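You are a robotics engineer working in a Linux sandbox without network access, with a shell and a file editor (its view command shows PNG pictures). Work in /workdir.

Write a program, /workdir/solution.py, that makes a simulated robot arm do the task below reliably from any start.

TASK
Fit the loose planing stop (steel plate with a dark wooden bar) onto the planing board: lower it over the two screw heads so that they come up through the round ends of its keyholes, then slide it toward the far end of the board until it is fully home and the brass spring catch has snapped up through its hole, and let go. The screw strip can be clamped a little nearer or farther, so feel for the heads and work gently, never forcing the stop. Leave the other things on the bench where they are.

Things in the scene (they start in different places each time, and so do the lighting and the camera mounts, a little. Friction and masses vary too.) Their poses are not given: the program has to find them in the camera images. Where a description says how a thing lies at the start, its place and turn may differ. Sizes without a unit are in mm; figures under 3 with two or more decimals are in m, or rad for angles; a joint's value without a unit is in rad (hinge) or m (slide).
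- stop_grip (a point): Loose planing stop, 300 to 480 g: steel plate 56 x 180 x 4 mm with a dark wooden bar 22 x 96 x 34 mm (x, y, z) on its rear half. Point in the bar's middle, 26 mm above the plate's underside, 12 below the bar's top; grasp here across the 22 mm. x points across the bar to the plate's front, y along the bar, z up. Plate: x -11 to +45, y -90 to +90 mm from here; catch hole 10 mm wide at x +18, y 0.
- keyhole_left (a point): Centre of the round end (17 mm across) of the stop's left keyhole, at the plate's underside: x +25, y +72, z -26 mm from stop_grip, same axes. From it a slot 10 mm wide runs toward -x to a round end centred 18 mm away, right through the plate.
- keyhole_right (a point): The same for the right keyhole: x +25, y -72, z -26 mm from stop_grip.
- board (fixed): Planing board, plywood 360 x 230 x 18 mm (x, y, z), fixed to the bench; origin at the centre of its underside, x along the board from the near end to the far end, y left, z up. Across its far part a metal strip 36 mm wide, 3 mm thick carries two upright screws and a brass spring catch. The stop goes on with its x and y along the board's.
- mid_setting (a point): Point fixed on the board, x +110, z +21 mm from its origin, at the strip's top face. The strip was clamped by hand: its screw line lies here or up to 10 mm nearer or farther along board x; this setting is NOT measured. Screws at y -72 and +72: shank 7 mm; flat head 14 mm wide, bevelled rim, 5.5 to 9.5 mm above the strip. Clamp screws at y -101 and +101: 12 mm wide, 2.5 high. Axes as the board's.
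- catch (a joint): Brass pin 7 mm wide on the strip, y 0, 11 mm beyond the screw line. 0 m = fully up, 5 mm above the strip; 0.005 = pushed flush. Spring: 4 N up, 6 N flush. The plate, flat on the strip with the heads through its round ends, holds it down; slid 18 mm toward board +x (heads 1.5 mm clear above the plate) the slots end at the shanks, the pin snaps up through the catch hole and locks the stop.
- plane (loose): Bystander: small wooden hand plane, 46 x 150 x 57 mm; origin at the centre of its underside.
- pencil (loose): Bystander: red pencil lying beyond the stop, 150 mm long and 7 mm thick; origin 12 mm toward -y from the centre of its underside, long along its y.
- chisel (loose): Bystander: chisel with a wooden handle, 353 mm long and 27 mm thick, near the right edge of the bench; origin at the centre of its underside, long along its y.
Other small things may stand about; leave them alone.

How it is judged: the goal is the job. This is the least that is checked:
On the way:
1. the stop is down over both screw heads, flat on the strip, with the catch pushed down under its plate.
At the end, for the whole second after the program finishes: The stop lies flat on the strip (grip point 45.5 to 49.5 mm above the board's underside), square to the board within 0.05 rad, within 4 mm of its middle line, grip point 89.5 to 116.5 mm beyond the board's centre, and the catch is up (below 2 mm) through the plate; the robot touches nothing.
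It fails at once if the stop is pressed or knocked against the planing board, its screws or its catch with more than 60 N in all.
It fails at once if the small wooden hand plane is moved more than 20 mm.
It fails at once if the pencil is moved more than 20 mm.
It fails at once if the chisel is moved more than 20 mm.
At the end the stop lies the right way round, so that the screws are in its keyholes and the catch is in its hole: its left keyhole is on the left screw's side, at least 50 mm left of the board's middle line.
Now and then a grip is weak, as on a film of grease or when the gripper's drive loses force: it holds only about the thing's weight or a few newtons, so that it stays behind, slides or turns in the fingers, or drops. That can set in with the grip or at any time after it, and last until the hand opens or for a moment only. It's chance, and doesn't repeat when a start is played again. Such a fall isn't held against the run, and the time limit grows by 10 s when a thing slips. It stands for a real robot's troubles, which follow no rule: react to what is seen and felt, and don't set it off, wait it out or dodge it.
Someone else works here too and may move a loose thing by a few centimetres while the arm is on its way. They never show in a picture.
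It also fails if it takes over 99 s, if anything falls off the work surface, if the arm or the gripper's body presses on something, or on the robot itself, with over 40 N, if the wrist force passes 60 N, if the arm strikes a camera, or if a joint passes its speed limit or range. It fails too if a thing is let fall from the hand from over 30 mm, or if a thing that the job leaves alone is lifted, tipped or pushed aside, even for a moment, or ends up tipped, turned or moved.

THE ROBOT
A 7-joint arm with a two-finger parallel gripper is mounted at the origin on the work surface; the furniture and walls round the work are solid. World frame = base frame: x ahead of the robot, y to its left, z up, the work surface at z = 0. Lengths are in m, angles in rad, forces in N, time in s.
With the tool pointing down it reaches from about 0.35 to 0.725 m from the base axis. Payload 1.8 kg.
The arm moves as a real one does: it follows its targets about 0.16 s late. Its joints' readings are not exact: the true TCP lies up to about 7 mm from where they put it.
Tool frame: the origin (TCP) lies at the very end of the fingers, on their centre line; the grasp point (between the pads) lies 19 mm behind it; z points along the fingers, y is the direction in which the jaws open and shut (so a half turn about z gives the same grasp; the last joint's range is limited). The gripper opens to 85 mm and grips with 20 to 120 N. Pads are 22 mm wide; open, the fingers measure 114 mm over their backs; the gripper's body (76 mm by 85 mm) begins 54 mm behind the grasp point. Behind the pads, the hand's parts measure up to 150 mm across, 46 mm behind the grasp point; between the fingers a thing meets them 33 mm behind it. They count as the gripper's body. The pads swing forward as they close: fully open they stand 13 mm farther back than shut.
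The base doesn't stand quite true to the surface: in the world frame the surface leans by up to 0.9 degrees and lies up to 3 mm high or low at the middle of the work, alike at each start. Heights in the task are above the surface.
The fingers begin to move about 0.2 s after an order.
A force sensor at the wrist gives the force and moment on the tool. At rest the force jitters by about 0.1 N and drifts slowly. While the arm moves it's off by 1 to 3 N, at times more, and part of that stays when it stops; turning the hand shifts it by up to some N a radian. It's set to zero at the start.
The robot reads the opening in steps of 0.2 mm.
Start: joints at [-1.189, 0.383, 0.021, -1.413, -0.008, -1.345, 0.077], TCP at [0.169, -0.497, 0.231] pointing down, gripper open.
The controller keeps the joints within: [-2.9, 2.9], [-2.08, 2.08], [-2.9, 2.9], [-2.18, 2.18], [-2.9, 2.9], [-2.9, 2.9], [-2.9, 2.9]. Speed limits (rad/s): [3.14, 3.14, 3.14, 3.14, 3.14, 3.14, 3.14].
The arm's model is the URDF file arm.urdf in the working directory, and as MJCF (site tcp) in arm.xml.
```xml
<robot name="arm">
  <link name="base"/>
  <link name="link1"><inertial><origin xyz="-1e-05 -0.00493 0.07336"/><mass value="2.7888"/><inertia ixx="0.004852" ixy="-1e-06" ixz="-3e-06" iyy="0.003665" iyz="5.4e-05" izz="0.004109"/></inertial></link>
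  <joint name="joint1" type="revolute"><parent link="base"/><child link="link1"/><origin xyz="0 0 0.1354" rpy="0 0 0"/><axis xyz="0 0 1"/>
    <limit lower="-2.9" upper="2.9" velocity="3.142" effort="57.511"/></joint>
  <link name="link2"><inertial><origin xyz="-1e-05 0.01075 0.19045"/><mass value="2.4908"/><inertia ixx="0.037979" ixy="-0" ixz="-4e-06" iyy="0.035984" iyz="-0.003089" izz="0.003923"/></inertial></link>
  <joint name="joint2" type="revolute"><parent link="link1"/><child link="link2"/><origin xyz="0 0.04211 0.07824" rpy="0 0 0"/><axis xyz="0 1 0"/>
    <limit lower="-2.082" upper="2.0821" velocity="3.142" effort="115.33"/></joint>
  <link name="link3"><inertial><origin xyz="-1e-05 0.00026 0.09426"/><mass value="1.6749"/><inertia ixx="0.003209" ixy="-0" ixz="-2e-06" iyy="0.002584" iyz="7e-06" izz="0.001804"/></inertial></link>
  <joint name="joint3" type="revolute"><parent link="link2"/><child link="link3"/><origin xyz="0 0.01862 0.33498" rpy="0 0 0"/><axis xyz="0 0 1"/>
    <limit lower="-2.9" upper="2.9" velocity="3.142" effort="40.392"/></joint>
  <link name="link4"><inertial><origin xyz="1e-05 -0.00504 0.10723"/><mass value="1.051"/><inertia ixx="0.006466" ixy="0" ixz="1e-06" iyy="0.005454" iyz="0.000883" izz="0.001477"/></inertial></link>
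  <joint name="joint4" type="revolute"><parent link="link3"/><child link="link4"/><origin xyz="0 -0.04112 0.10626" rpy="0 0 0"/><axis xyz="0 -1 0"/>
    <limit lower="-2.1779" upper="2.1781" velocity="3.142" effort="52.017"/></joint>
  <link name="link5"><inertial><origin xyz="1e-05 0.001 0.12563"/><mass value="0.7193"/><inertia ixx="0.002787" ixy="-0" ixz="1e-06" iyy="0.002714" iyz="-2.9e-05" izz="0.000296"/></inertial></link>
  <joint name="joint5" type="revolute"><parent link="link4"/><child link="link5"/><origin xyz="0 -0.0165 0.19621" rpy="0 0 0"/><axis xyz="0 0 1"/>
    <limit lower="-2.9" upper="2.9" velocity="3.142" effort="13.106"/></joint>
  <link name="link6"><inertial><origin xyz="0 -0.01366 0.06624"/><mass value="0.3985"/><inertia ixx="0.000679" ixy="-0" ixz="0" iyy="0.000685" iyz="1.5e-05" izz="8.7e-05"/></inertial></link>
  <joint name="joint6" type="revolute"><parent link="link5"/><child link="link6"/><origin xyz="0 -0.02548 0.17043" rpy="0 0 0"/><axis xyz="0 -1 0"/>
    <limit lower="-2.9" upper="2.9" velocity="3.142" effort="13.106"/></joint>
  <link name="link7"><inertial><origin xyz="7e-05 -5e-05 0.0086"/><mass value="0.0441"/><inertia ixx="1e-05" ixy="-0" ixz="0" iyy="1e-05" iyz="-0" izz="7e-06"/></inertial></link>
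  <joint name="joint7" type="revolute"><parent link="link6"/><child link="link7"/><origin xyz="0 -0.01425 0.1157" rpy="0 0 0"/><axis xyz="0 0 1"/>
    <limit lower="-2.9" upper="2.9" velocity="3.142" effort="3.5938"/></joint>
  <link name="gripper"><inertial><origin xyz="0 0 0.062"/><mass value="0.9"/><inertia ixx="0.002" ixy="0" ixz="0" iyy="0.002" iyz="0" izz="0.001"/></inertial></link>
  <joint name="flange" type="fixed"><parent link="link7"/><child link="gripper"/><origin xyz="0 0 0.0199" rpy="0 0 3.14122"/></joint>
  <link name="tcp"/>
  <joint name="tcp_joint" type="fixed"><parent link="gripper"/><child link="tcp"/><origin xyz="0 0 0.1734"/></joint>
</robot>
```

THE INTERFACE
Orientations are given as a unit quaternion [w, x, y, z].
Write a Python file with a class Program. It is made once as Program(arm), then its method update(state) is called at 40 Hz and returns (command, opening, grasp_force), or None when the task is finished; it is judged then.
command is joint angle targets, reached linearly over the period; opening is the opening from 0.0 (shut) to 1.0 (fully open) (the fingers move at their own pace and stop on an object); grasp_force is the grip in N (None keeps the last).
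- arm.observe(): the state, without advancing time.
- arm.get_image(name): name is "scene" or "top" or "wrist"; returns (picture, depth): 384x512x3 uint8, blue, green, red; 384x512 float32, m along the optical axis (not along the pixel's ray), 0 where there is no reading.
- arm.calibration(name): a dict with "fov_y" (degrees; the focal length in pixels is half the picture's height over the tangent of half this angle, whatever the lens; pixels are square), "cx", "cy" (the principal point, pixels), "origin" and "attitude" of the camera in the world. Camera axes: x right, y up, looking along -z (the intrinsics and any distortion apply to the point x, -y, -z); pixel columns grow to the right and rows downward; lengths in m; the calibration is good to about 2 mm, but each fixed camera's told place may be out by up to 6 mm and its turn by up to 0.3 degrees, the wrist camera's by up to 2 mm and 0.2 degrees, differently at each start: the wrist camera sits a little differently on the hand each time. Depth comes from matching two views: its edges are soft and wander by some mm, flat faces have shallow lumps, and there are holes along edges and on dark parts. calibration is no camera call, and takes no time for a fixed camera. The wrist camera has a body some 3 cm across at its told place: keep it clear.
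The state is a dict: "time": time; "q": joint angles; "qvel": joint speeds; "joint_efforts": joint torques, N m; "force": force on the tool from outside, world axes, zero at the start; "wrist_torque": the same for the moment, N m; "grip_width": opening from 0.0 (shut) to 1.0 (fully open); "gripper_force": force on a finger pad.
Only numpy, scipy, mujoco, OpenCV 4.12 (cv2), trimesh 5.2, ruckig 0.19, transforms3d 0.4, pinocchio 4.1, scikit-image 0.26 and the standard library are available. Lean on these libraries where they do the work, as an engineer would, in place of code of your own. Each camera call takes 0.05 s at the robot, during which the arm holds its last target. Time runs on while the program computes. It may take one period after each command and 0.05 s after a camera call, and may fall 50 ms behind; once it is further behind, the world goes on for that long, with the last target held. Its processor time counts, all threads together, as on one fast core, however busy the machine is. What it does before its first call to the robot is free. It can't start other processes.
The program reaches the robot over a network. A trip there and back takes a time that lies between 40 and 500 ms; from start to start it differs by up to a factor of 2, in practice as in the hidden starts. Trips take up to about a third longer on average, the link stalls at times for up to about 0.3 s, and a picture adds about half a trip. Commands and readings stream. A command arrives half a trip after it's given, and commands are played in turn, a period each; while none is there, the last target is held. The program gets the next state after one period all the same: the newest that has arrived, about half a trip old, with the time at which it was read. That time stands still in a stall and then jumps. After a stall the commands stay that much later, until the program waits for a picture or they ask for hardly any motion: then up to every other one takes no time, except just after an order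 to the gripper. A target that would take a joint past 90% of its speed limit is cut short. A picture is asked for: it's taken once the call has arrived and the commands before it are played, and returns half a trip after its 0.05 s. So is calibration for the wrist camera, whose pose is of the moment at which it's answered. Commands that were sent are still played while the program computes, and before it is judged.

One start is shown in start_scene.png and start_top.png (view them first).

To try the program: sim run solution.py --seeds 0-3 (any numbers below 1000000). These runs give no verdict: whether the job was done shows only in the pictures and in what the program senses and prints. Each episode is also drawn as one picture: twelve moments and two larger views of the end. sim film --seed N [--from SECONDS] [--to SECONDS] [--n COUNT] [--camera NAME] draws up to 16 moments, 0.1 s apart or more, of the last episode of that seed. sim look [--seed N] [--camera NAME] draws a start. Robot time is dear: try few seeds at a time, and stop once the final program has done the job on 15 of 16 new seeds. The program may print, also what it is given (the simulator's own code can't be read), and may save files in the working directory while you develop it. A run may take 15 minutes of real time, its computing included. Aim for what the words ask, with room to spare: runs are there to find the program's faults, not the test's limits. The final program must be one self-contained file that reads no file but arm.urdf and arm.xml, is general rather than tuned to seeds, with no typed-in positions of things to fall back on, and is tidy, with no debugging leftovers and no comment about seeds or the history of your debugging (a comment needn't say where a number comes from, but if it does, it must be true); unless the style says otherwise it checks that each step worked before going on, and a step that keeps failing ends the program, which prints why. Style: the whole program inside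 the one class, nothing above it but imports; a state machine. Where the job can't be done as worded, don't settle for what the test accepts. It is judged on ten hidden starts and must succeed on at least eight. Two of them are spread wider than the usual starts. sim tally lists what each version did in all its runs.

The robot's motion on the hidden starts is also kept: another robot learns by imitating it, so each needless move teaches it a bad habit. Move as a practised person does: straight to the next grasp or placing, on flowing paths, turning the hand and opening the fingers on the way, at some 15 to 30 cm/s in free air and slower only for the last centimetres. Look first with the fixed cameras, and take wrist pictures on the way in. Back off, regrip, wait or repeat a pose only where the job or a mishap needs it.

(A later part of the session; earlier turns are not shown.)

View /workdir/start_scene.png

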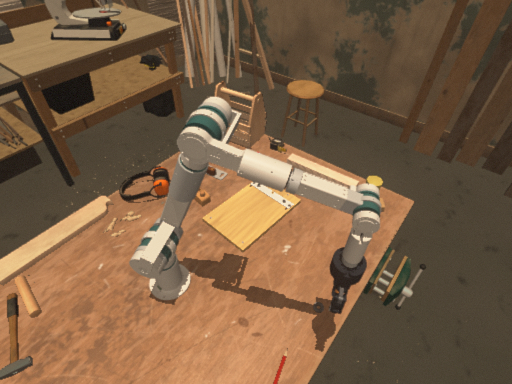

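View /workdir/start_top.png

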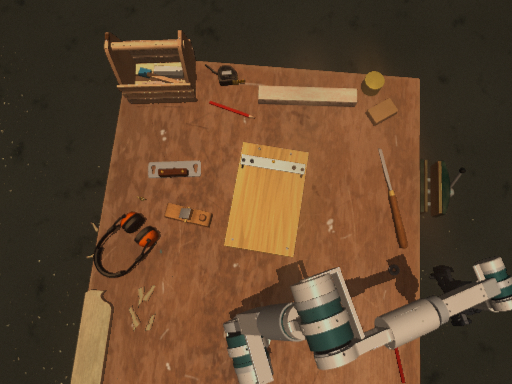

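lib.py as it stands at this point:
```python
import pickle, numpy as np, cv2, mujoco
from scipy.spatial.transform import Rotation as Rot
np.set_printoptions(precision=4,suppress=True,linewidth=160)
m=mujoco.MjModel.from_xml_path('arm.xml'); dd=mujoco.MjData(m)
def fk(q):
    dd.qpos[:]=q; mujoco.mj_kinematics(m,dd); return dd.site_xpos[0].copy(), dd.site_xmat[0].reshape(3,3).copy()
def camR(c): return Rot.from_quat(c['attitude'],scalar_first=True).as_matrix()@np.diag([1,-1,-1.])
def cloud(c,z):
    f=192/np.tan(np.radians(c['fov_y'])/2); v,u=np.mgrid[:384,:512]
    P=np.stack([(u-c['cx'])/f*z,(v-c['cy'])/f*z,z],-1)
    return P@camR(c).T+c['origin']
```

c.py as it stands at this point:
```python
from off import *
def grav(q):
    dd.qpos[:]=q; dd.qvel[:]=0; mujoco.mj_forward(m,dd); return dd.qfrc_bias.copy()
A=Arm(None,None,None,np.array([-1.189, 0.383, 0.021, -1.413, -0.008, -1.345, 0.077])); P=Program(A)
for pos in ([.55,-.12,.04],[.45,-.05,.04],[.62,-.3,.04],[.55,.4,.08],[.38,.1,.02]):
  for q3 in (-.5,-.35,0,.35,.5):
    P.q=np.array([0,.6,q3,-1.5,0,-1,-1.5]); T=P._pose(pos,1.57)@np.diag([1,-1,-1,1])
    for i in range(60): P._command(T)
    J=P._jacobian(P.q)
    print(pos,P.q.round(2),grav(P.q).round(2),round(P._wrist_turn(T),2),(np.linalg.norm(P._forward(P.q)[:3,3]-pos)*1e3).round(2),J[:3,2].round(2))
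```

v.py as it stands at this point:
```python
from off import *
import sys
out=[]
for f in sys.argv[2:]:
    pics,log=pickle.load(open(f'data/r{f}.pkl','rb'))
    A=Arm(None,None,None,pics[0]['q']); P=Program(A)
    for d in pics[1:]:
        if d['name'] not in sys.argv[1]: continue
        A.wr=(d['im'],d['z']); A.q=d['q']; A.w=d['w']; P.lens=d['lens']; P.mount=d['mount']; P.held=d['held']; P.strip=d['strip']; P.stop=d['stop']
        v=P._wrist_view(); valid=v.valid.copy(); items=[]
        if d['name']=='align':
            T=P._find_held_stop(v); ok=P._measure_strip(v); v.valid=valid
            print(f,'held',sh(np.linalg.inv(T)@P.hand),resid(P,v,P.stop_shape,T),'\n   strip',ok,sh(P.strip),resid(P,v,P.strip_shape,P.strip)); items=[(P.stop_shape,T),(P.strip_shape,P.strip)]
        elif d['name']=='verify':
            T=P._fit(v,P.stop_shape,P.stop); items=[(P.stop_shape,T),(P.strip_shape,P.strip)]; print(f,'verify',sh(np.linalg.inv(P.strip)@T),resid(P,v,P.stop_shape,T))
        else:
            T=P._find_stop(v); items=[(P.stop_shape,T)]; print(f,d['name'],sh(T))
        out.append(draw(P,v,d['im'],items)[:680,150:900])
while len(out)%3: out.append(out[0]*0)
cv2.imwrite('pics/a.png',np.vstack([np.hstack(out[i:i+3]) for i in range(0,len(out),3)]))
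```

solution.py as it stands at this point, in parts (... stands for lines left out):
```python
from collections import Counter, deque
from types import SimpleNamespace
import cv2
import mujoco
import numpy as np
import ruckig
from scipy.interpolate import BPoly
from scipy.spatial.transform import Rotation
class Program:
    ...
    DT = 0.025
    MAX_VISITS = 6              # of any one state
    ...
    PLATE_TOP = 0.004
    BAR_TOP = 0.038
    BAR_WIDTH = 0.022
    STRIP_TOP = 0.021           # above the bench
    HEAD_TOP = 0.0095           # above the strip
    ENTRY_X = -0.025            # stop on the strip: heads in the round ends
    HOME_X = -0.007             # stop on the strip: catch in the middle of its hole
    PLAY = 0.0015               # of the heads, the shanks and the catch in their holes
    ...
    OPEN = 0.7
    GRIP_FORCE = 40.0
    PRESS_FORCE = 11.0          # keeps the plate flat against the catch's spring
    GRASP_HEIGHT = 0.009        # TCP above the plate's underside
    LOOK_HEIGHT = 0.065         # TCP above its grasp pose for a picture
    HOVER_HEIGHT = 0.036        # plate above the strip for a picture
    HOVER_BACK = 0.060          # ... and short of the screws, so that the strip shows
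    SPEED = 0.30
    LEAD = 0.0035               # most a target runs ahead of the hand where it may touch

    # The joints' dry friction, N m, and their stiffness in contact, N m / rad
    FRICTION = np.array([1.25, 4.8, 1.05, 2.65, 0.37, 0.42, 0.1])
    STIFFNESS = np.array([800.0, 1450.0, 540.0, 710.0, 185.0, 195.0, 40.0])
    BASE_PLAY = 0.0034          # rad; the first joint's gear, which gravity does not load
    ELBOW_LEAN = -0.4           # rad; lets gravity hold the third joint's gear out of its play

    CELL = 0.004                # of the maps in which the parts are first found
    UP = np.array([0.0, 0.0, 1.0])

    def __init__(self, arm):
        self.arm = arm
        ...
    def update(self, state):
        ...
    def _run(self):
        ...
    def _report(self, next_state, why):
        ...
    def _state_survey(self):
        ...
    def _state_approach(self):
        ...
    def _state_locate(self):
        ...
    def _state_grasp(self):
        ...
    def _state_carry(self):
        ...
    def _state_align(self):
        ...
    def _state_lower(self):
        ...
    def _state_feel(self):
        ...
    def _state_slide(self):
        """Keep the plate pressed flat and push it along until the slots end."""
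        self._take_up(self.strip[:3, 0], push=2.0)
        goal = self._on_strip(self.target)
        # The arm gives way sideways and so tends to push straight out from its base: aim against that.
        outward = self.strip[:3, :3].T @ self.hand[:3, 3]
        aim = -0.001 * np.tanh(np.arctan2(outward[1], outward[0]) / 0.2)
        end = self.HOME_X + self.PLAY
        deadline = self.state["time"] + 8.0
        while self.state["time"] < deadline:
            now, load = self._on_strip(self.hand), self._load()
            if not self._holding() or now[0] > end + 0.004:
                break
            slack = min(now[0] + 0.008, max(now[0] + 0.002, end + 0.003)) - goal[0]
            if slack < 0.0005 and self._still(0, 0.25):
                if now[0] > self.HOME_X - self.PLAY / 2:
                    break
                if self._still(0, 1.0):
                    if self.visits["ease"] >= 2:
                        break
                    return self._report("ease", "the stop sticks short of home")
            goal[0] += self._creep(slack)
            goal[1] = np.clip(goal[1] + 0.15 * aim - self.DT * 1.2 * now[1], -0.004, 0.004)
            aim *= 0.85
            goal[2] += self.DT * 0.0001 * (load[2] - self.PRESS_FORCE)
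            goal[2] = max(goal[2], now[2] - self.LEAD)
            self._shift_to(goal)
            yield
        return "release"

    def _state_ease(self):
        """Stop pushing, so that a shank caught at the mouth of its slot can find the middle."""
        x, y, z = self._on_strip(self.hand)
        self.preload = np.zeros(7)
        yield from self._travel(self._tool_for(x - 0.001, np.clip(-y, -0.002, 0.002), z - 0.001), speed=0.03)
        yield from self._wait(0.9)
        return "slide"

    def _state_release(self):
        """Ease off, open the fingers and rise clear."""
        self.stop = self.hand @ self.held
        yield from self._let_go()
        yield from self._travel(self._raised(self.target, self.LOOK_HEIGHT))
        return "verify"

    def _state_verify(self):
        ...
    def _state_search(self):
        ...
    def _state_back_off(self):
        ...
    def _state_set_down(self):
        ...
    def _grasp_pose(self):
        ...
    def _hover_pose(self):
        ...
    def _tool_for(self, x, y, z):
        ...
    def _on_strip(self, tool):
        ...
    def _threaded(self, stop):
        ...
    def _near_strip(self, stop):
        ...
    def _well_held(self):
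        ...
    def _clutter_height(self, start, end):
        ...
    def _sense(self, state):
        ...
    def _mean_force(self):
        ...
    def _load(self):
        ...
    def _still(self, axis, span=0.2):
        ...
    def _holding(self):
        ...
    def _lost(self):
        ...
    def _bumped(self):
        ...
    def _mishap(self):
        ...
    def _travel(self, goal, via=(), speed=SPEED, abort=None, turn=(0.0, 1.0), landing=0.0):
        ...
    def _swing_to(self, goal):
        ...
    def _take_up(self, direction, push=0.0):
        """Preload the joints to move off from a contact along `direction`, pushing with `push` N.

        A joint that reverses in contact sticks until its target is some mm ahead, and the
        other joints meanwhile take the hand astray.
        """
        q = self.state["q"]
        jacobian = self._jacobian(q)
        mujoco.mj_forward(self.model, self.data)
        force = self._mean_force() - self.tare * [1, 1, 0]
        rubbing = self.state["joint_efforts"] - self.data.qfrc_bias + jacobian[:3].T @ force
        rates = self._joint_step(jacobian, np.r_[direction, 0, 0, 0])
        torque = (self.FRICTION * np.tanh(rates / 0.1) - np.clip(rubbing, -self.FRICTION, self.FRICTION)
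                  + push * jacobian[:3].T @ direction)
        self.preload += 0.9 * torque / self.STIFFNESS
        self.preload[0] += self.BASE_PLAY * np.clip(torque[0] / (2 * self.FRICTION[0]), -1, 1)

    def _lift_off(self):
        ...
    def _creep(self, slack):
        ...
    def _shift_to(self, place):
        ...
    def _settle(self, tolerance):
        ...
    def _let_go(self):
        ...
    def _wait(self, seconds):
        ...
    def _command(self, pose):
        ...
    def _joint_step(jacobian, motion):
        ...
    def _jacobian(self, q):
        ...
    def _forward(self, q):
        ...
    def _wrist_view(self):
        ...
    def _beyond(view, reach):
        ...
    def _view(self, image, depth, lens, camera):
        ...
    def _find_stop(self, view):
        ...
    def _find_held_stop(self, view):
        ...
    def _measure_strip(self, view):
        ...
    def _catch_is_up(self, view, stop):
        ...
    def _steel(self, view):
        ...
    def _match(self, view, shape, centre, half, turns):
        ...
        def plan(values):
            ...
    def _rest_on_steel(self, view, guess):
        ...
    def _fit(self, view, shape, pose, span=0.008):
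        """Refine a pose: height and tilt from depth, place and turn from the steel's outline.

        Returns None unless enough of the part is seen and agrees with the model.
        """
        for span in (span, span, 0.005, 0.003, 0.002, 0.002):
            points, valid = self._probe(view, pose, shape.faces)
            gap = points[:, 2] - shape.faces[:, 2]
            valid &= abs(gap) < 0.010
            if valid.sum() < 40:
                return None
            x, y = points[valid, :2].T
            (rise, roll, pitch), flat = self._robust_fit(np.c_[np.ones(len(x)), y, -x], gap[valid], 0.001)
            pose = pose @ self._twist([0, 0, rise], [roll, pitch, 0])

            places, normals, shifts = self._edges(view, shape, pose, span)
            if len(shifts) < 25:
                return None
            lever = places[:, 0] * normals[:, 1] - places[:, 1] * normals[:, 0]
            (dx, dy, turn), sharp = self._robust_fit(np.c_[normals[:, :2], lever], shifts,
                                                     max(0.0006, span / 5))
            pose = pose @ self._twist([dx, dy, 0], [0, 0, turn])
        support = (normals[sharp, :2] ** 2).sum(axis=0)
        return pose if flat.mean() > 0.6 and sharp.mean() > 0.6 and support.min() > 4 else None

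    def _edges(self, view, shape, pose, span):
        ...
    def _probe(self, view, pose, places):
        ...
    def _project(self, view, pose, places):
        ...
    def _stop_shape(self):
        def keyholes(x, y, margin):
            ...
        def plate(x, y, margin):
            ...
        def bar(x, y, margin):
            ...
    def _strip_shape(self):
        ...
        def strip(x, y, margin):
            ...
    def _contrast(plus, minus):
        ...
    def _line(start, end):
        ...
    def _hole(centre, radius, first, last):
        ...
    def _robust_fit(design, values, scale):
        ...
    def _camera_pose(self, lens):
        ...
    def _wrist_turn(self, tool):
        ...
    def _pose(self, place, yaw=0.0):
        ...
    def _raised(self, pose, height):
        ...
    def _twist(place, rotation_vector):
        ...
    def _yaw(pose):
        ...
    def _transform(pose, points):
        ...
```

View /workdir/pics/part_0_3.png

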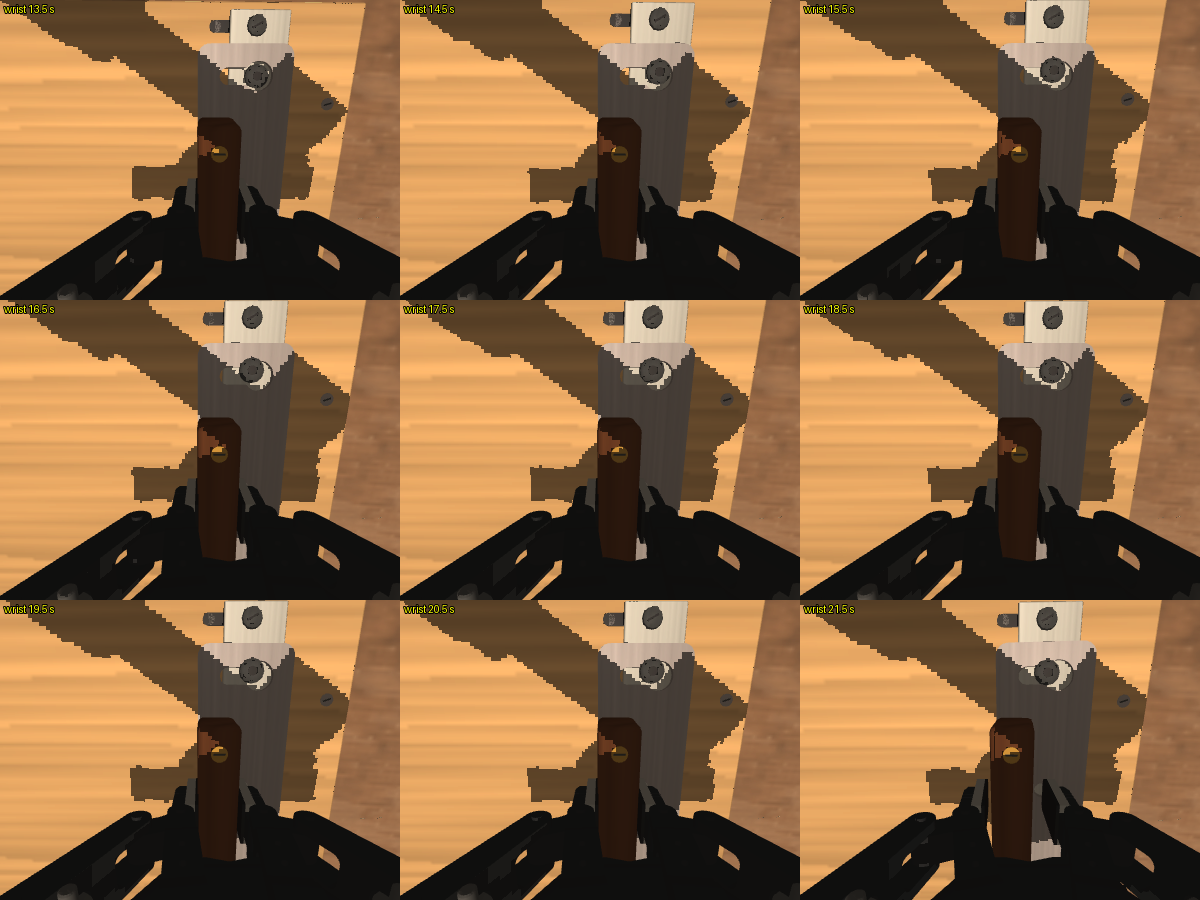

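```bash
cd /workdir; cat > c.py <<'E'
from lib import *
import sys
np.set_printoptions(precision=2)
def grav(q):
    dd.qpos[:]=q; dd.qvel[:]=0; mujoco.mj_forward(m,dd); return dd.qfrc_bias.copy()
def jac(q):
    fk(q); mujoco.mj_comPos(m,dd); J=np.zeros((6,7)); mujoco.mj_jacSite(m,dd,J[:3],J[3:],0); return J
for f,a,b in (('596_-259',12.4,19.3),('576_-277',12.5,15.8)):
  pics,log=pickle.load(open(f'data/r{f}.pkl','rb')); i0=[i for i,l in enumerate(log) if l['name']=='slide'][0]; q0=log[i0]['st']['q']
  print(jac(q0),grav(q0))
  for i,l in enumerate(log):
    s=l['st']
    if a<s['time']<b and (i%4==0 if 10<i-i0<50 else i%10==0):
        print(l['name'][:3],f"{s['time']:.1f}",((log[i-17]['q']-q0)*1e3).round(1),((s['q']-q0)*1e3).round(1),(s['joint_efforts']-grav(s['q'])).round(2),l['load'].round(1),l['on'][:2]*1e3)
E
python c.py
```

```text
[[ 0.26 -0.18  0.23  0.48  0.13  0.26  0.  ]
 [ 0.57  0.03  0.49 -0.11  0.24 -0.17 -0.  ]
 [-0.   -0.61 -0.18  0.3  -0.04  0.    0.  ]
 [ 0.    0.16  0.76 -0.39  0.74 -0.55 -0.  ]
 [ 0.    0.99 -0.12 -0.87 -0.49 -0.84 -0.01]
 [ 1.    0.    0.64  0.3  -0.46  0.01 -1.  ]] [  0.   -25.46  -3.86   6.79  -0.48   0.     0.  ]
low 12.5 [ -0.3 -12.9   0.4   7.9  -7.7 -21.8   7.1] [ -0.5 -13.1   0.7   8.3  -8.  -22.1   7.2] [ 1.44  3.61 -0.82 -1.36  0.33  0.56 -0.1 ] [ 0.3  0.2 -0.2] [-24.85  -0.05]
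low 12.8 [ -0.2 -10.9   0.3   6.5  -6.5 -18.7   6.3] [ -0.2 -11.5   0.7   6.9  -6.9 -19.6   6.5] [ 1.53  3.65 -1.08 -1.36  0.29  0.5  -0.16] [ 0.3  0.4 -0.2] [-24.87   0.16]
low 13.0 [ -0.2  -9.2   0.3   5.3  -5.6 -16.    5.6] [  0.2 -10.    0.6   5.7  -5.9 -17.4   6.1] [ 1.21  4.49 -1.17 -1.51  0.27  0.81 -0.12] [-0.2  1.1  1.3] [-24.92   0.41]
low 13.3 [ -0.1  -7.4   0.3   4.1  -4.6 -13.2   4.9] [  2.6  -7.6   0.7   4.3  -5.1 -13.7   5.4] [ 0.2   3.6  -1.39 -1.34  0.14  0.51 -0.05] [-0.1  0.6 -0.1] [-24.22   1.63]
low 13.5 [ -0.1  -5.7   0.3   3.   -3.6 -10.6   4.2] [  2.4  -6.4   0.6   3.4  -3.9 -11.7   4.4] [-1.35  4.56 -1.71 -1.55  0.29  0.75 -0.04] [-0.   0.6  0.7] [-24.21   1.58]
low 13.8 [-0.  -3.7  0.3  1.6 -2.4 -7.4  3.3] [ 2.9 -5.3  0.1  2.5 -2.8 -9.1  3.7] [-1.48  6.02 -1.51 -1.97  0.33  1.08 -0.08] [-1.4  1.2  4.5] [-23.97   1.58]
low 14.0 [ 0.  -2.3  0.3  0.7 -1.7 -5.4  2.8] [ 1.2 -3.1  0.3  1.4  1.3 -6.  -3.1] [-2.17  6.2  -1.45 -2.17 -0.2   0.99  0.04] [-1.   2.2  4.9] [-23.92   1.35]
low 14.3 [ 0.  -1.1  0.3 -0.  -1.  -3.6  2.3] [ 0.  -1.7  0.2  1.1 -0.5 -2.5 -2.3] [-1.76  6.71 -1.46 -2.93 -0.63  0.43  0.17] [0.4 1.3 4.7] [-24.05  -0.33]
low 14.5 [ 0.1  1.   0.3 -1.4  0.2 -0.4  1.4] [-0.1 -0.2  0.1 -0.2  0.   0.2 -0.2] [-1.72  8.03 -1.34 -3.63 -0.43  0.37  0.13] [0.7 1.2 6.4] [-24.18  -0.56]
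sli 14.8 [ 0.1  2.2  0.3 -2.1  0.9  1.3  1. ] [ 0.1  0.1 -0.1  0.1 -0.  -0.1  0. ] [-1.64  9.72 -1.27 -4.65 -0.02  0.42  0.1 ] [ 0.6  1.7 10.5] [-24.17  -0.55]
sli 14.9 [ 0.1  2.4  0.3 -2.3  1.   1.7  0.9] [ 0.1  0.2 -0.4  0.1  0.4 -0.1 -0. ] [-1.63 10.08 -1.   -4.8  -0.01  0.59  0.18] [ 0.4  2.1 11.3] [-24.19  -0.56]
sli 15.1 [ 0.4  3.   0.3 -1.3  1.1  1.3  1.4] [ 0.2  0.3 -0.5  0.2  0.5 -0.2  0. ] [ 0.38 10.83 -0.43 -1.13  0.09  0.26  0.22] [ 0.3  2.2 12.1] [-24.19  -0.55]
sli 15.2 [ 1.3  5.1  0.3  2.9  1.3 -0.8  3.4] [ 1.3  1.5 -0.7  2.2 -2.6 -2.1  2.1] [ 0.84 10.52  0.04  0.57  0.38  0.07  0.12] [-0.5  1.9 13.3] [-24.11  -0.67]
sli 15.3 [ 1.9  7.3  0.3  7.5  1.6 -3.   5.2] [ 1.7  4.  -0.9  7.  -5.3 -4.7  3.7] [1.4  9.97 0.28 1.03 0.5  0.13 0.2 ] [-1.7  1.1 12.3] [-23.27  -1.18]
sli 15.4 [ 2.3  9.7  0.3 12.3  1.9 -5.4  6.9] [ 0.8  6.4 -0.8 12.  -4.  -7.4  5.6] [1.35 9.8  0.37 1.09 0.48 0.19 0.17] [-1.7  1.  11.8] [-22.07  -1.47]
sli 15.5 [ 2.5 12.1  0.3 17.2  2.2 -7.8  8.5] [  0.6   8.4  -0.9  15.9  -4.5 -11.3   8.2] [ 1.3  10.34  0.37  1.77  0.49  0.73  0.07] [-2.7  1.9 12.5] [-21.73  -1.46]
sli 15.6 [  2.8  14.5   0.3  22.2   2.4 -10.3  10.1] [  0.9  10.5  -1.   20.1  -5.3 -15.2  12.9] [ 1.43 10.63  0.4   2.21  0.52  1.07  0.08] [-4.3  2.5 13.5] [-21.17  -1.3 ]
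sli 15.7 [  3.   16.3   0.3  25.9   2.6 -12.2  11.3] [  1.1  12.3  -1.3  23.8  -6.5 -19.3  14.3] [ 1.37 10.96  0.59  2.69  0.63  1.43  0.14] [-5.9  3.6 14.9] [-20.95  -1.29]
sli 15.8 [  3.3  18.2   0.3  29.6   2.8 -14.   12.6] [  1.4  14.   -1.8  26.9  -7.4 -22.8  15.7] [ 1.29 11.37  0.81  3.15  0.61  1.87  0.08] [-7.1  4.  15.7] [-20.84  -1.28]
sli 15.9 [  3.6  19.7   0.3  32.7   3.  -15.6  13.8] [  1.6  15.2  -2.1  29.4  -8.2 -25.5  16.9] [ 1.34 11.61  0.99  3.53  0.75  2.18  0.08] [-8.5  4.6 16.5] [-20.72  -1.28]
sli 16.0 [  4.1  21.2   0.3  35.9   3.2 -17.2  15.1] [  2.   16.8  -2.6  32.4  -9.3 -28.9  18.4] [ 1.41 11.83  1.17  3.97  0.81  2.46  0.17] [-9.9  5.1 17.6] [-20.61  -1.25]
sli 16.2 [  4.8  22.    0.3  37.9   3.2 -18.4  16.4] [  2.2  17.9  -2.9  34.7  -9.9 -31.5  19.4] [ 1.33 11.99  1.26  4.25  0.74  2.69  0.13] [-11.    5.6  18.1] [-20.55  -1.25]
sli 16.5 [  5.4  22.    0.2  38.4   3.1 -18.8  17.2] [  2.1  18.2  -2.8  35.2 -10.  -32.2  19.5] [ 1.35 11.73  1.21  4.37  0.76  2.8   0.1 ] [-11.1   5.6  17.9] [-20.54  -1.24]
sli 16.8 [  6.   21.6   0.2  38.1   3.  -19.   17.8] [  2.1  18.2  -2.8  35.3  -9.9 -32.2  19.5] [ 1.4  11.13  1.28  4.31  0.7   2.68  0.08] [-11.    5.5  17.7] [-20.53  -1.24]
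eas 17.0 [  6.7  21.1   0.2  37.7   2.9 -19.   18.4] [  2.   18.2  -2.8  35.3  -9.9 -32.3  19.5] [ 1.29 10.2   1.31  3.93  0.64  2.68  0.07] [-10.9   5.5  17.8] [-20.54  -1.24]
eas 17.3 [  7.2  20.6   0.2  37.    2.7 -18.9  18.7] [  2.2  18.3  -3.3  35.2  -9.2 -32.2  19. ] [-1.38  8.07  0.92 -0.74  0.23  3.09  0.07] [-10.7   5.5  17.3] [-20.53  -1.22]
eas 17.5 [  4.   10.3   0.2  18.2   1.2 -10.5  10.6] [  4.2  13.4  -5.   23.8  -5.2 -18.2  15.4] [-1.61  2.81  1.16 -4.51 -0.28  1.63 -0.15] [-4.7  2.5 17.8] [-20.71  -1.18]
eas 17.8 [ 2.5  5.5  0.2  9.4  0.5 -6.5  6.8] [ 3.   8.4 -4.5 14.4  1.  -7.9  9.5] [-2.19  1.89  1.07 -5.56 -0.55  0.35 -0.12] [ 1.3  1.4 14.8] [-20.93  -0.96]
eas 18.0 [ 2.5  5.5  0.2  9.4  0.5 -6.5  6.8] [ 3.   7.9 -4.4 13.4  1.4 -6.5  9. ] [-2.16  1.87  1.02 -5.67 -0.63  0.39 -0.11] [ 1.4  1.4 14.9] [-20.92  -0.96]
sli 18.2 [ 2.5  5.5  0.2  9.4  0.5 -6.5  6.8] [ 3.   7.8 -4.4 13.3  1.4 -6.5  9. ] [-2.07  1.88  1.   -5.6  -0.59  0.4  -0.08] [ 1.5  1.5 14.9] [-20.93  -0.96]
sli 18.5 [ 2.5  5.5  0.2  9.4  0.5 -6.5  6.8] [ 3.   7.8 -4.5 13.3  1.4 -6.5  9. ] [-2.19  1.95  1.   -5.66 -0.72  0.39 -0.09] [ 1.5  1.5 14.9] [-20.93  -0.96]
sli 18.8 [ 3.9  8.5  0.2 15.7  0.8 -9.7  9.9] [ 3.9  9.3 -4.6 15.8 -1.4 -9.5 12.1] [ 1.23 11.06  1.15 -0.35  0.36 -0.15  0.04] [ 0.6  0.9 13.2] [-20.96  -0.95]
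eas 19.0 [  5.1  14.2   0.2  27.6   1.5 -15.7  14.3] [  4.1  14.4  -5.1  26.1  -5.4 -21.6  16.7] [ 1.28 12.75  1.19  1.35  0.62  1.2   0.16] [-5.4  3.3 17.8] [-20.79  -0.96]
eas 19.3 [  5.7  18.6   0.2  36.6   1.9 -20.3  17.4] [  4.4  18.1  -5.8  33.3  -7.7 -29.7  19.5] [-0.44 11.22  1.43  1.69  0.42  2.05  0.15] [-9.   4.5 20. ] [-20.54  -1.  ]
[[ 0.27 -0.18  0.24  0.48  0.14  0.25 -0.  ]
 [ 0.55  0.03  0.49 -0.13  0.23 -0.18  0.  ]
 [-0.   -0.59 -0.17  0.3  -0.04  0.   -0.  ]
 [ 0.    0.18  0.74 -0.42  0.71 -0.58 -0.  ]
 [ 0.    0.98 -0.14 -0.86 -0.51 -0.82 -0.01]
 [ 1.    0.    0.65  0.29 -0.48  0.01 -1.  ]] [  0.   -24.93  -3.82   6.7   -0.47   0.     0.  ]
low 12.6 [ -1.   -6.1   1.4   2.9  -4.6 -10.2   6.7] [ 0.9 -6.3  0.3  3.  -5.6 -9.9  6.8] [-0.51  6.02 -1.26 -1.89  0.31  0.96 -0.21] [-1.2  0.6  3.2] [-24.86   0.26]
low 12.8 [-0.9 -3.5  1.4  1.4 -3.1 -6.4  5.6] [ 1.6 -3.9  0.1  1.9 -3.6 -5.6  5.3] [-1.32  6.36 -0.69 -2.46  0.32  0.66 -0.07] [-1.   0.5  4.8] [-24.33   0.65]
low 13.1 [-0.9 -2.2  1.4  0.5 -2.3 -4.3  5. ] [ 1.  -1.9  0.1  0.8 -1.9 -2.8 -3.4] [-1.28  6.82  0.04 -2.78  0.27  0.54 -0.05] [-0.6  0.5  5.5] [-24.35   0.38]
low 13.3 [-0.8 -0.1  1.4 -0.7 -1.1 -1.3  4.2] [-0.  -0.2  0.1 -0.1  0.3 -0.3 -1.6] [-2.08  8.11  0.69 -3.63  0.29  0.48  0.22] [-0.2  1.2  6.3] [-24.33   0.09]
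sli 13.5 [-0.8  1.6  1.4 -1.7 -0.1  1.1  3.4] [-0.   0.  -0.1  0.  -0.   0.2  0. ] [-2.34  9.41  1.01 -4.39  0.32  0.78  0.07] [-0.9  1.7 10.4] [-24.18  -0.16]
sli 13.7 [-0.8  1.8  1.3 -1.8  0.1  1.5  3.3] [ 0.   0.1 -0.2  0.  -0.1  0.5  0.1] [-1.98 10.18  0.82 -1.12  0.33  0.48  0.2 ] [-1.   1.8 11.3] [-24.14  -0.24]
sli 13.8 [-0.8  1.9  1.3 -1.9  0.1  1.6  3.3] [-0.1  1.1 -0.3  1.8 -1.3  0.1  0.8] [-1.84 10.23  0.65  0.66  0.45  0.03  0.12] [-1.9  1.5 12.7] [-23.64  -0.66]
sli 13.9 [-0.7  3.8  1.3  1.9  0.4 -0.2  4.4] [-0.7  3.7 -0.4  6.9 -2.7 -2.   1.9] [-1.24  9.42  0.48  1.1   0.47  0.04  0.14] [-1.5  0.5 10.9] [-22.35  -1.27]
sli 14.0 [-0.8  6.5  1.3  7.1  0.7 -2.8  5.6] [-1.6  6.5 -0.4 12.6 -2.2 -4.9  3.2] [-1.22  9.35  0.4   1.38  0.49  0.15  0.04] [-1.9  0.4 10.5] [-20.93  -1.41]
sli 14.1 [-1.1  9.1  1.3 12.4  1.  -5.4  6.7] [-2.   9.  -0.4 17.5 -2.5 -9.3  9.4] [-1.35  9.66  0.36  1.89  0.49  0.59  0.11] [-3.   1.1 11.4] [-20.31  -1.32]
sli 14.2 [-1.5 11.7  1.3 17.8  1.3 -8.   7.7] [ -2.   11.3  -0.5  22.2  -2.6 -13.6  10.8] [-1.4  10.15  0.43  2.3   0.57  0.92  0.12] [-4.7  1.4 12.6] [-19.64  -0.94]
sli 14.3 [ -1.8  14.4   1.3  23.1   1.6 -10.7   8.8] [ -1.9  14.5  -0.2  28.9  -0.1 -12.5   6.1] [-1.43  9.1   0.42  1.17  0.43 -0.1   0.12] [-2.2  0.6 10.3] [-16.28  -0.19]
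sli 14.4 [ -2.1  17.    1.3  28.5   1.9 -13.3   9.9] [ -2.2  17.1  -0.3  34.2  -0.6 -15.6   7.4] [-1.47  9.35  0.4   1.32  0.41  0.17  0.09] [-2.1  0.4 10.2] [-15.12  -0.25]
sli 14.5 [ -2.4  19.7   1.3  33.8   2.2 -15.9  11.1] [ -2.6  19.8  -0.3  39.7  -0.4 -18.1   8.5] [-1.37  9.27  0.29  1.3   0.48  0.11  0.11] [-1.7  0.2 10.6] [-13.67  -0.21]
sli 14.6 [ -2.7  22.3   1.3  39.2   2.5 -18.6  12.2] [ -3.   22.3  -0.3  44.7  -0.2 -20.5   9.4] [-1.32  9.24  0.37  1.31  0.48  0.12  0.13] [-1.8  0.4 10.7] [-12.38  -0.16]
sli 14.8 [ -3.7  27.8   1.3  50.2   3.2 -24.   14.2] [ -4.1  28.3  -0.2  57.2   1.5 -23.4  12.1] [-1.21  8.8   0.38  0.6   0.38 -0.43  0.21] [ 0.8 -0.1  8.5] [-8.1  -0.07]
sli 15.0 [ -5.1  34.6   1.3  64.1   4.  -30.9  16.5] [ -5.3  34.6  -0.3  69.5   0.  -35.5  15.4] [-1.58  9.88  0.31  1.8   0.49  0.69  0.1 ] [-2.7  0.6 11.3] [-7.02 -0.04]
sli 15.3 [ -6.5  41.6   1.2  78.1   4.8 -37.7  18.9] [ -6.3  40.   -0.5  80.2  -0.1 -45.6  23.5] [-1.84 11.05  0.35  3.01  0.55  1.66  0.06] [-7.4  1.9 14.4] [-5.91  0.28]
sli 15.5 [ -7.2  44.8   1.2  84.8   5.1 -41.   20. ] [ -6.3  41.7  -0.5  83.7  -0.1 -49.1  25. ] [-2.05 11.19  0.3   3.35  0.54  2.03  0.15] [-9.3  2.7 15.6] [-5.53  0.65]
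rel 15.8 [ -7.5  45.1   1.2  85.6   5.1 -41.6  20. ] [ -6.5  42.   -0.5  84.3  -0.1 -49.9  25.1] [-2.14 11.22  0.36  3.07  0.56  2.04  0.1 ] [-9.5  2.6 15.6] [-5.54  0.66]
```

```bash
cd /workdir; python - <<'E'
exec(open('ed.py').read())
rep('BASE_PLAY = 0.0034','BASE_PLAY = 0.0087')
rep('ELBOW_LEAN = -0.4 ','ELBOW_LEAN = -0.25')
rep('''        self.preload[0] += self.BASE_PLAY * np.clip(torque[0] / (2 * self.FRICTION[0]), -1, 1)
''','''        # Until the first joint's play is taken up, the hand can only push straight out from the base.
        side = np.tanh(jacobian[:3, 0] @ direction / 0.15)
        engaged = np.clip(np.sign(side) * rubbing[0] / self.FRICTION[0], -1, 1)
        self.preload[0] += self.BASE_PLAY * side * (0.7 - 0.3 * engaged)
''')
between('''        # The arm gives way sideways''','''    def _state_release''','''        end = self.HOME_X + self.PLAY
        began = advanced = self.state["time"]
        while self.state["time"] < began + 8.0:
            now, load = self._on_strip(self.hand), self._load()
            if not self._holding() or now[0] > end + 0.004:
                break
            slack = min(now[0] + 0.008, max(now[0] + 0.002, end + 0.003)) - goal[0]
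            if slack > 0.0005:
                advanced = self.state["time"]
            waited = self.state["time"] - advanced
            if now[0] > self.HOME_X - self.PLAY / 2 and waited > 0.4 and self._still(0, 0.25):
                break
            if waited > 1.2 and self._still(0, 0.8):
                if self.visits["ease"] >= 2:
                    break
                return self._report("ease", "the stop sticks short of home")
            goal[0] += self._creep(slack)
            goal[1] = np.clip(goal[1] - self.DT * 1.5 * now[1], -0.006, 0.006)
            goal[2] += self.DT * 0.0001 * (load[2] - self.PRESS_FORCE)
            goal[2] = max(goal[2], now[2] - self.LEAD)
            self._shift_to(goal)
            yield
        return "release"

    def _state_ease(self):
        """Stop pushing, so that a shank caught at the mouth of its slot can find the middle."""
        goal, now = self._on_strip(self.target), self._on_strip(self.hand)
        self.preload[1:] = 0.0
        for x in np.linspace(goal[0], now[0] - 0.002, 16):
            self._shift_to(np.r_[x, goal[1:]])
            yield
        yield from self._wait(0.8)
        return "slide"

''')
rep('''            (dx, dy, turn), sharp = self._robust_fit(np.c_[normals[:, :2], lever], shifts,
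                                                     max(0.0006, span / 5))
''','''            glare = np.ones(len(shifts))        # lighting makes the whole outline swell or shrink
            (dx, dy, turn, _), sharp = self._robust_fit(np.c_[normals[:, :2], lever, glare], shifts,
                                                        max(0.0006, span / 5))
''')
save()
E
python v.py align,verify 576_-106 596_-259 576_-277 658_-215 542_-206; cat solution.py wrap.txt > dbg.py; sim run dbg.py --seeds 1,3,6,7
```

```text
576_-106 held [ 0.5  -0.1   9.04] [ 3.1338 -0.0005  1.5708] +x -0.12(42) -x -0.07(15) +y -0.28(21) rms 0.22 n 122 
   strip True [ 576.29 -106.14   25.77] [-0.0037  0.0076  0.2528] +x -0.54(66) -x -0.53(59) +y -0.48(17) rms 0.15 n 162
576_-106 verify [-13.84  -0.06   0.6 ] [-0.0009 -0.0859 -0.0015] +x -0.18(68) -x -0.22(20) +y -0.22(5) -y -0.20(4) rms 0.27 n 97
576_-106 verify [-6.21  0.12  0.61] [-0.001   0.0008  0.0002] +x -0.17(83) -x -0.15(23) +y -0.29(6) -y -0.48(6) rms 0.16 n 146
596_-259 held [-0.84 -0.07  8.77] [ 3.1407 -0.0002  1.5731] +x 0.01(49) -x 0.05(15) +y 0.06(21) rms 0.29 n 129 
   strip True [ 596.9  -258.82   25.71] [-0.0084  0.0075  0.0317] +x -0.30(69) -x -0.28(65) +y -0.25(17) rms 0.24 n 171
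596_-259 verify [-18.33  -0.39   0.17] [ 0.0004 -0.0932 -0.0001] +x -0.02(83) -x -0.04(20) +y 0.29(4) -y 0.34(4) rms 0.30 n 111
596_-259 verify [-5.75  1.68  0.18] [ 0.0017 -0.0025 -0.0014] +x -0.07(83) -x -0.05(23) +y 0.43(7) -y 0.08(6) rms 0.28 n 150
576_-277 held [-0.51 -0.54  9.4 ] [ 3.1399 -0.0012  1.5745] +x -0.04(48) -x 0.07(15) +y -0.01(21) rms 0.16 n 128 
   strip True [ 577.1  -277.29   24.8 ] [-0.0093  0.0054 -0.2666] +x -0.41(70) -x -0.43(61) +y -0.33(17) rms 0.15 n 168
576_-277 verify [-5.7   0.26  0.42] [-0.0008  0.0014  0.0021] +x -0.04(83) -x 0.02(23) +y 0.12(7) -y -0.07(6) rms 0.22 n 153
658_-215 held [-1.2  -1.83  8.54] [3.1407 0.0007 1.5742] +x -0.01(43) -x 0.31(15) +y 0.06(21) rms 0.25 n 123 
   strip True [ 658.93 -214.95   24.05] [-0.0064  0.0048 -0.1469] +x -0.36(68) -x -0.39(62) +y -0.31(17) rms 0.19 n 167
658_-215 verify [-5.91  0.8   0.26] [-0.0015  0.0013 -0.0009] +x 0.10(83) -x 0.14(23) +y 0.24(7) -y 0.27(6) rms 0.28 n 151
542_-206 held [ 2.   -0.18  8.98] [-3.1408  0.0004 -1.5773] +x 0.04(58) -x 0.04(15) -y 0.19(21) rms 0.21 n 138 
   strip True [ 542.57 -206.99   26.42] [-0.0057  0.0019 -0.3085] +x -0.26(78) -x -0.28(67) -y -0.19(17) rms 0.13 n 182
542_-206 verify [-5.68  0.14  0.09] [-0.0021  0.0035 -0.0033] +x -0.07(52) -x -0.08(23) +y -0.13(5) -y -0.01(7) rms 0.21 n 119
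seed 1: ran (20.17 s, 0.24 s of it while the program computed)
  peaks (forces smoothed over 0.04 s; joint_speed as a share of its limit): {'wrist_N': 18.65, 'joint_speed': 0.35}
  printed:
       [survey 0.0-0.6] 
       [approach 0.6-4.6] 
       [locate 4.6-5.3] 
       [grasp 5.3-7.0] 
       [carry 7.0-9.2] 
       [align 9.2-11.7] on [-24.6  -0.4  15.7] load [0. 0. 0.] held [ 0.6 -0.   9.3]
       [lower 11.7-14.6] on [-24.6  -0.3   0. ] load [-1.5  1.2 10. ]
       [slide 14.6-16.6] on [-4.9  1.   0.2] load [-8.9  3.6 17. ]
       [release 16.6-18.0] 
    18.7 s: the stop is home and the catch is up -> done
       [verify 18.0-18.7] [-5.3  0.7  0.6] yaw -0.001
    saved 576_-106
seed 3: ran (20.63 s, 0.19 s of it while the program computed)
  peaks (forces smoothed over 0.04 s; joint_speed as a share of its limit): {'wrist_N': 15.86, 'joint_speed': 0.33}; upsets: ['stop was moved 25 mm at 3.3 s']
  printed:
       [survey 0.0-0.6] 
       [approach 0.6-4.1] 
       [locate 4.1-4.9] 
       [grasp 4.9-6.8] 
       [carry 6.8-9.0] 
       [align 9.0-11.6] on [-25.5  -1.5  16.1] load [0. 0. 0.] held [-0.7  0.   8.9]
       [lower 11.6-14.8] on [-24.1  -0.2   0.2] load [0.3 1.8 8.5]
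       [slide 14.8-17.0] on [-6.4  0.1  0.5] load [-8.1  4.2 15.9]
       [release 17.0-18.4] 
    19.2 s: the stop is home and the catch is up -> done
       [verify 18.4-19.2] [-6.7 -0.3  0.4] yaw 0.001
    saved 596_-258
seed 6: ran (19.61 s, 0.18 s of it while the program computed)
  peaks (forces smoothed over 0.04 s; joint_speed as a share of its limit): {'wrist_N': 18.78, 'joint_speed': 0.25}
  printed:
       [survey 0.0-0.5] 
       [approach 0.5-4.4] 
       [locate 4.4-5.0] 
       [grasp 5.0-6.6] 
       [carry 6.6-9.0] 
       [align 9.0-11.5] on [-24.3   0.1  15.2] load [0. 0. 0.] held [-1.8 -1.   8.6]
       [lower 11.5-14.1] on [-24.5  -0.2   0.4] load [-1.6  0.3  9.3]
       [slide 14.1-16.1] on [-5.7  0.6  0.6] load [-10.    2.1  17.4]
       [release 16.1-17.4] 
    18.2 s: the stop is home and the catch is up -> done
       [verify 17.4-18.2] [-6.1 -0.4  0.4] yaw -0.000
    saved 567_-214
seed 7: ran (77.84 s, 0.39 s of it while the program computed)
  peaks (forces smoothed over 0.04 s; joint_speed as a share of its limit): {'wrist_N': 41.72, 'joint_speed': 0.95}
  printed:
       [survey 0.0-0.4] 
       [approach 0.4-3.9] 
       [locate 3.9-4.5] 
       [grasp 4.5-6.1] 
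       [carry 6.1-9.4] 
       [align 9.4-12.0] on [-24.8   1.1  15.8] load [0. 0. 0.] held [ 0.1 -0.4  9.5]
    13.6 s: the plate rests 9.1 mm too high -> feel
       [lower 12.0-13.6] on [-25.1   0.1   9.1] load [-0.1  0.4  9. ]
    18.7 s: the heads do not enter the keyholes -> back_off
       [feel 13.6-18.7] on [-25.5   0.7   8.5] load [ 3.  -0.3 13.2]
       [back_off 18.7-20.5] 
    22.6 s: the strip cannot be made out -> back_off
       [align 20.5-22.6] on [-76.2  12.8  27.4] load [0.  0.8 0.1] held [ 0.4 -0.6  9.6]
       [back_off 22.6-23.4] 
    25.4 s: the strip cannot be made out -> back_off
       [align 23.4-25.4] on [-87.4   5.3  40.7] load [-0.1  0.6  0.3] held [ 0.3 -0.5  9.6]
    30.5 s: the stop did not come up with the hand -> search
       [back_off 25.4-30.5] 
       [search 30.5-33.7] 
    37.0 s: no firm grip on the bar -> search
       [grasp 33.7-37.0] 
       [search 37.0-40.0] 
       [grasp 40.0-40.0] 
       [approach 40.0-40.8] 
       [locate 40.8-42.9] 
       [grasp 42.9-44.6] 
       [carry 44.6-45.6] 
       [align 45.6-49.2] on [-25.1   0.   14.2] load [0. 0. 0.] held [-0.3 -0.6  9.5]
    50.4 s: the plate rests 8.7 mm too high -> feel
       [lower 49.2-50.4] on [-25.   -0.    8.7] load [-0.6  0.1  8.9]
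       [feel 50.4-54.0] on [-20.2  -0.4   6.1] load [-0.4 -0.2  6.6]
       [lower 54.0-55.5] on [-20.6  -0.3  -0.7] load [-3.8  0.4  8.8]
       [slide 55.5-57.3] on [-1.5 -0.4 -0.8] load [-2.1  0.1 11. ]
       [release 57.3-58.5] 
    59.1 s: the stop is not locked -> grasp
       [verify 58.5-59.1] [-0.2  0.5  1.5] yaw 0.001
       [grasp 59.1-60.6] 
    65.7 s: the stop does not come free -> search
       [carry 60.6-65.7] 
       [search 65.7-67.6] 
       [grasp 67.6-69.4] 
    74.5 s: the stop does not come free -> search
       [carry 69.4-74.5] 
       [search 74.5-76.3] 
    76.3 s: step 'grasp' keeps failing (the stop does not come free) -> failed
    saved 668_-229
seed 1 drawn, picture: /workdir/pics/film_17_1.png
seed 3 drawn, picture: /workdir/pics/film_17_3.png
seed 6 drawn, picture: /workdir/pics/film_17_6.png
seed 7 drawn, picture: /workdir/pics/film_17_7.png
4 run
```

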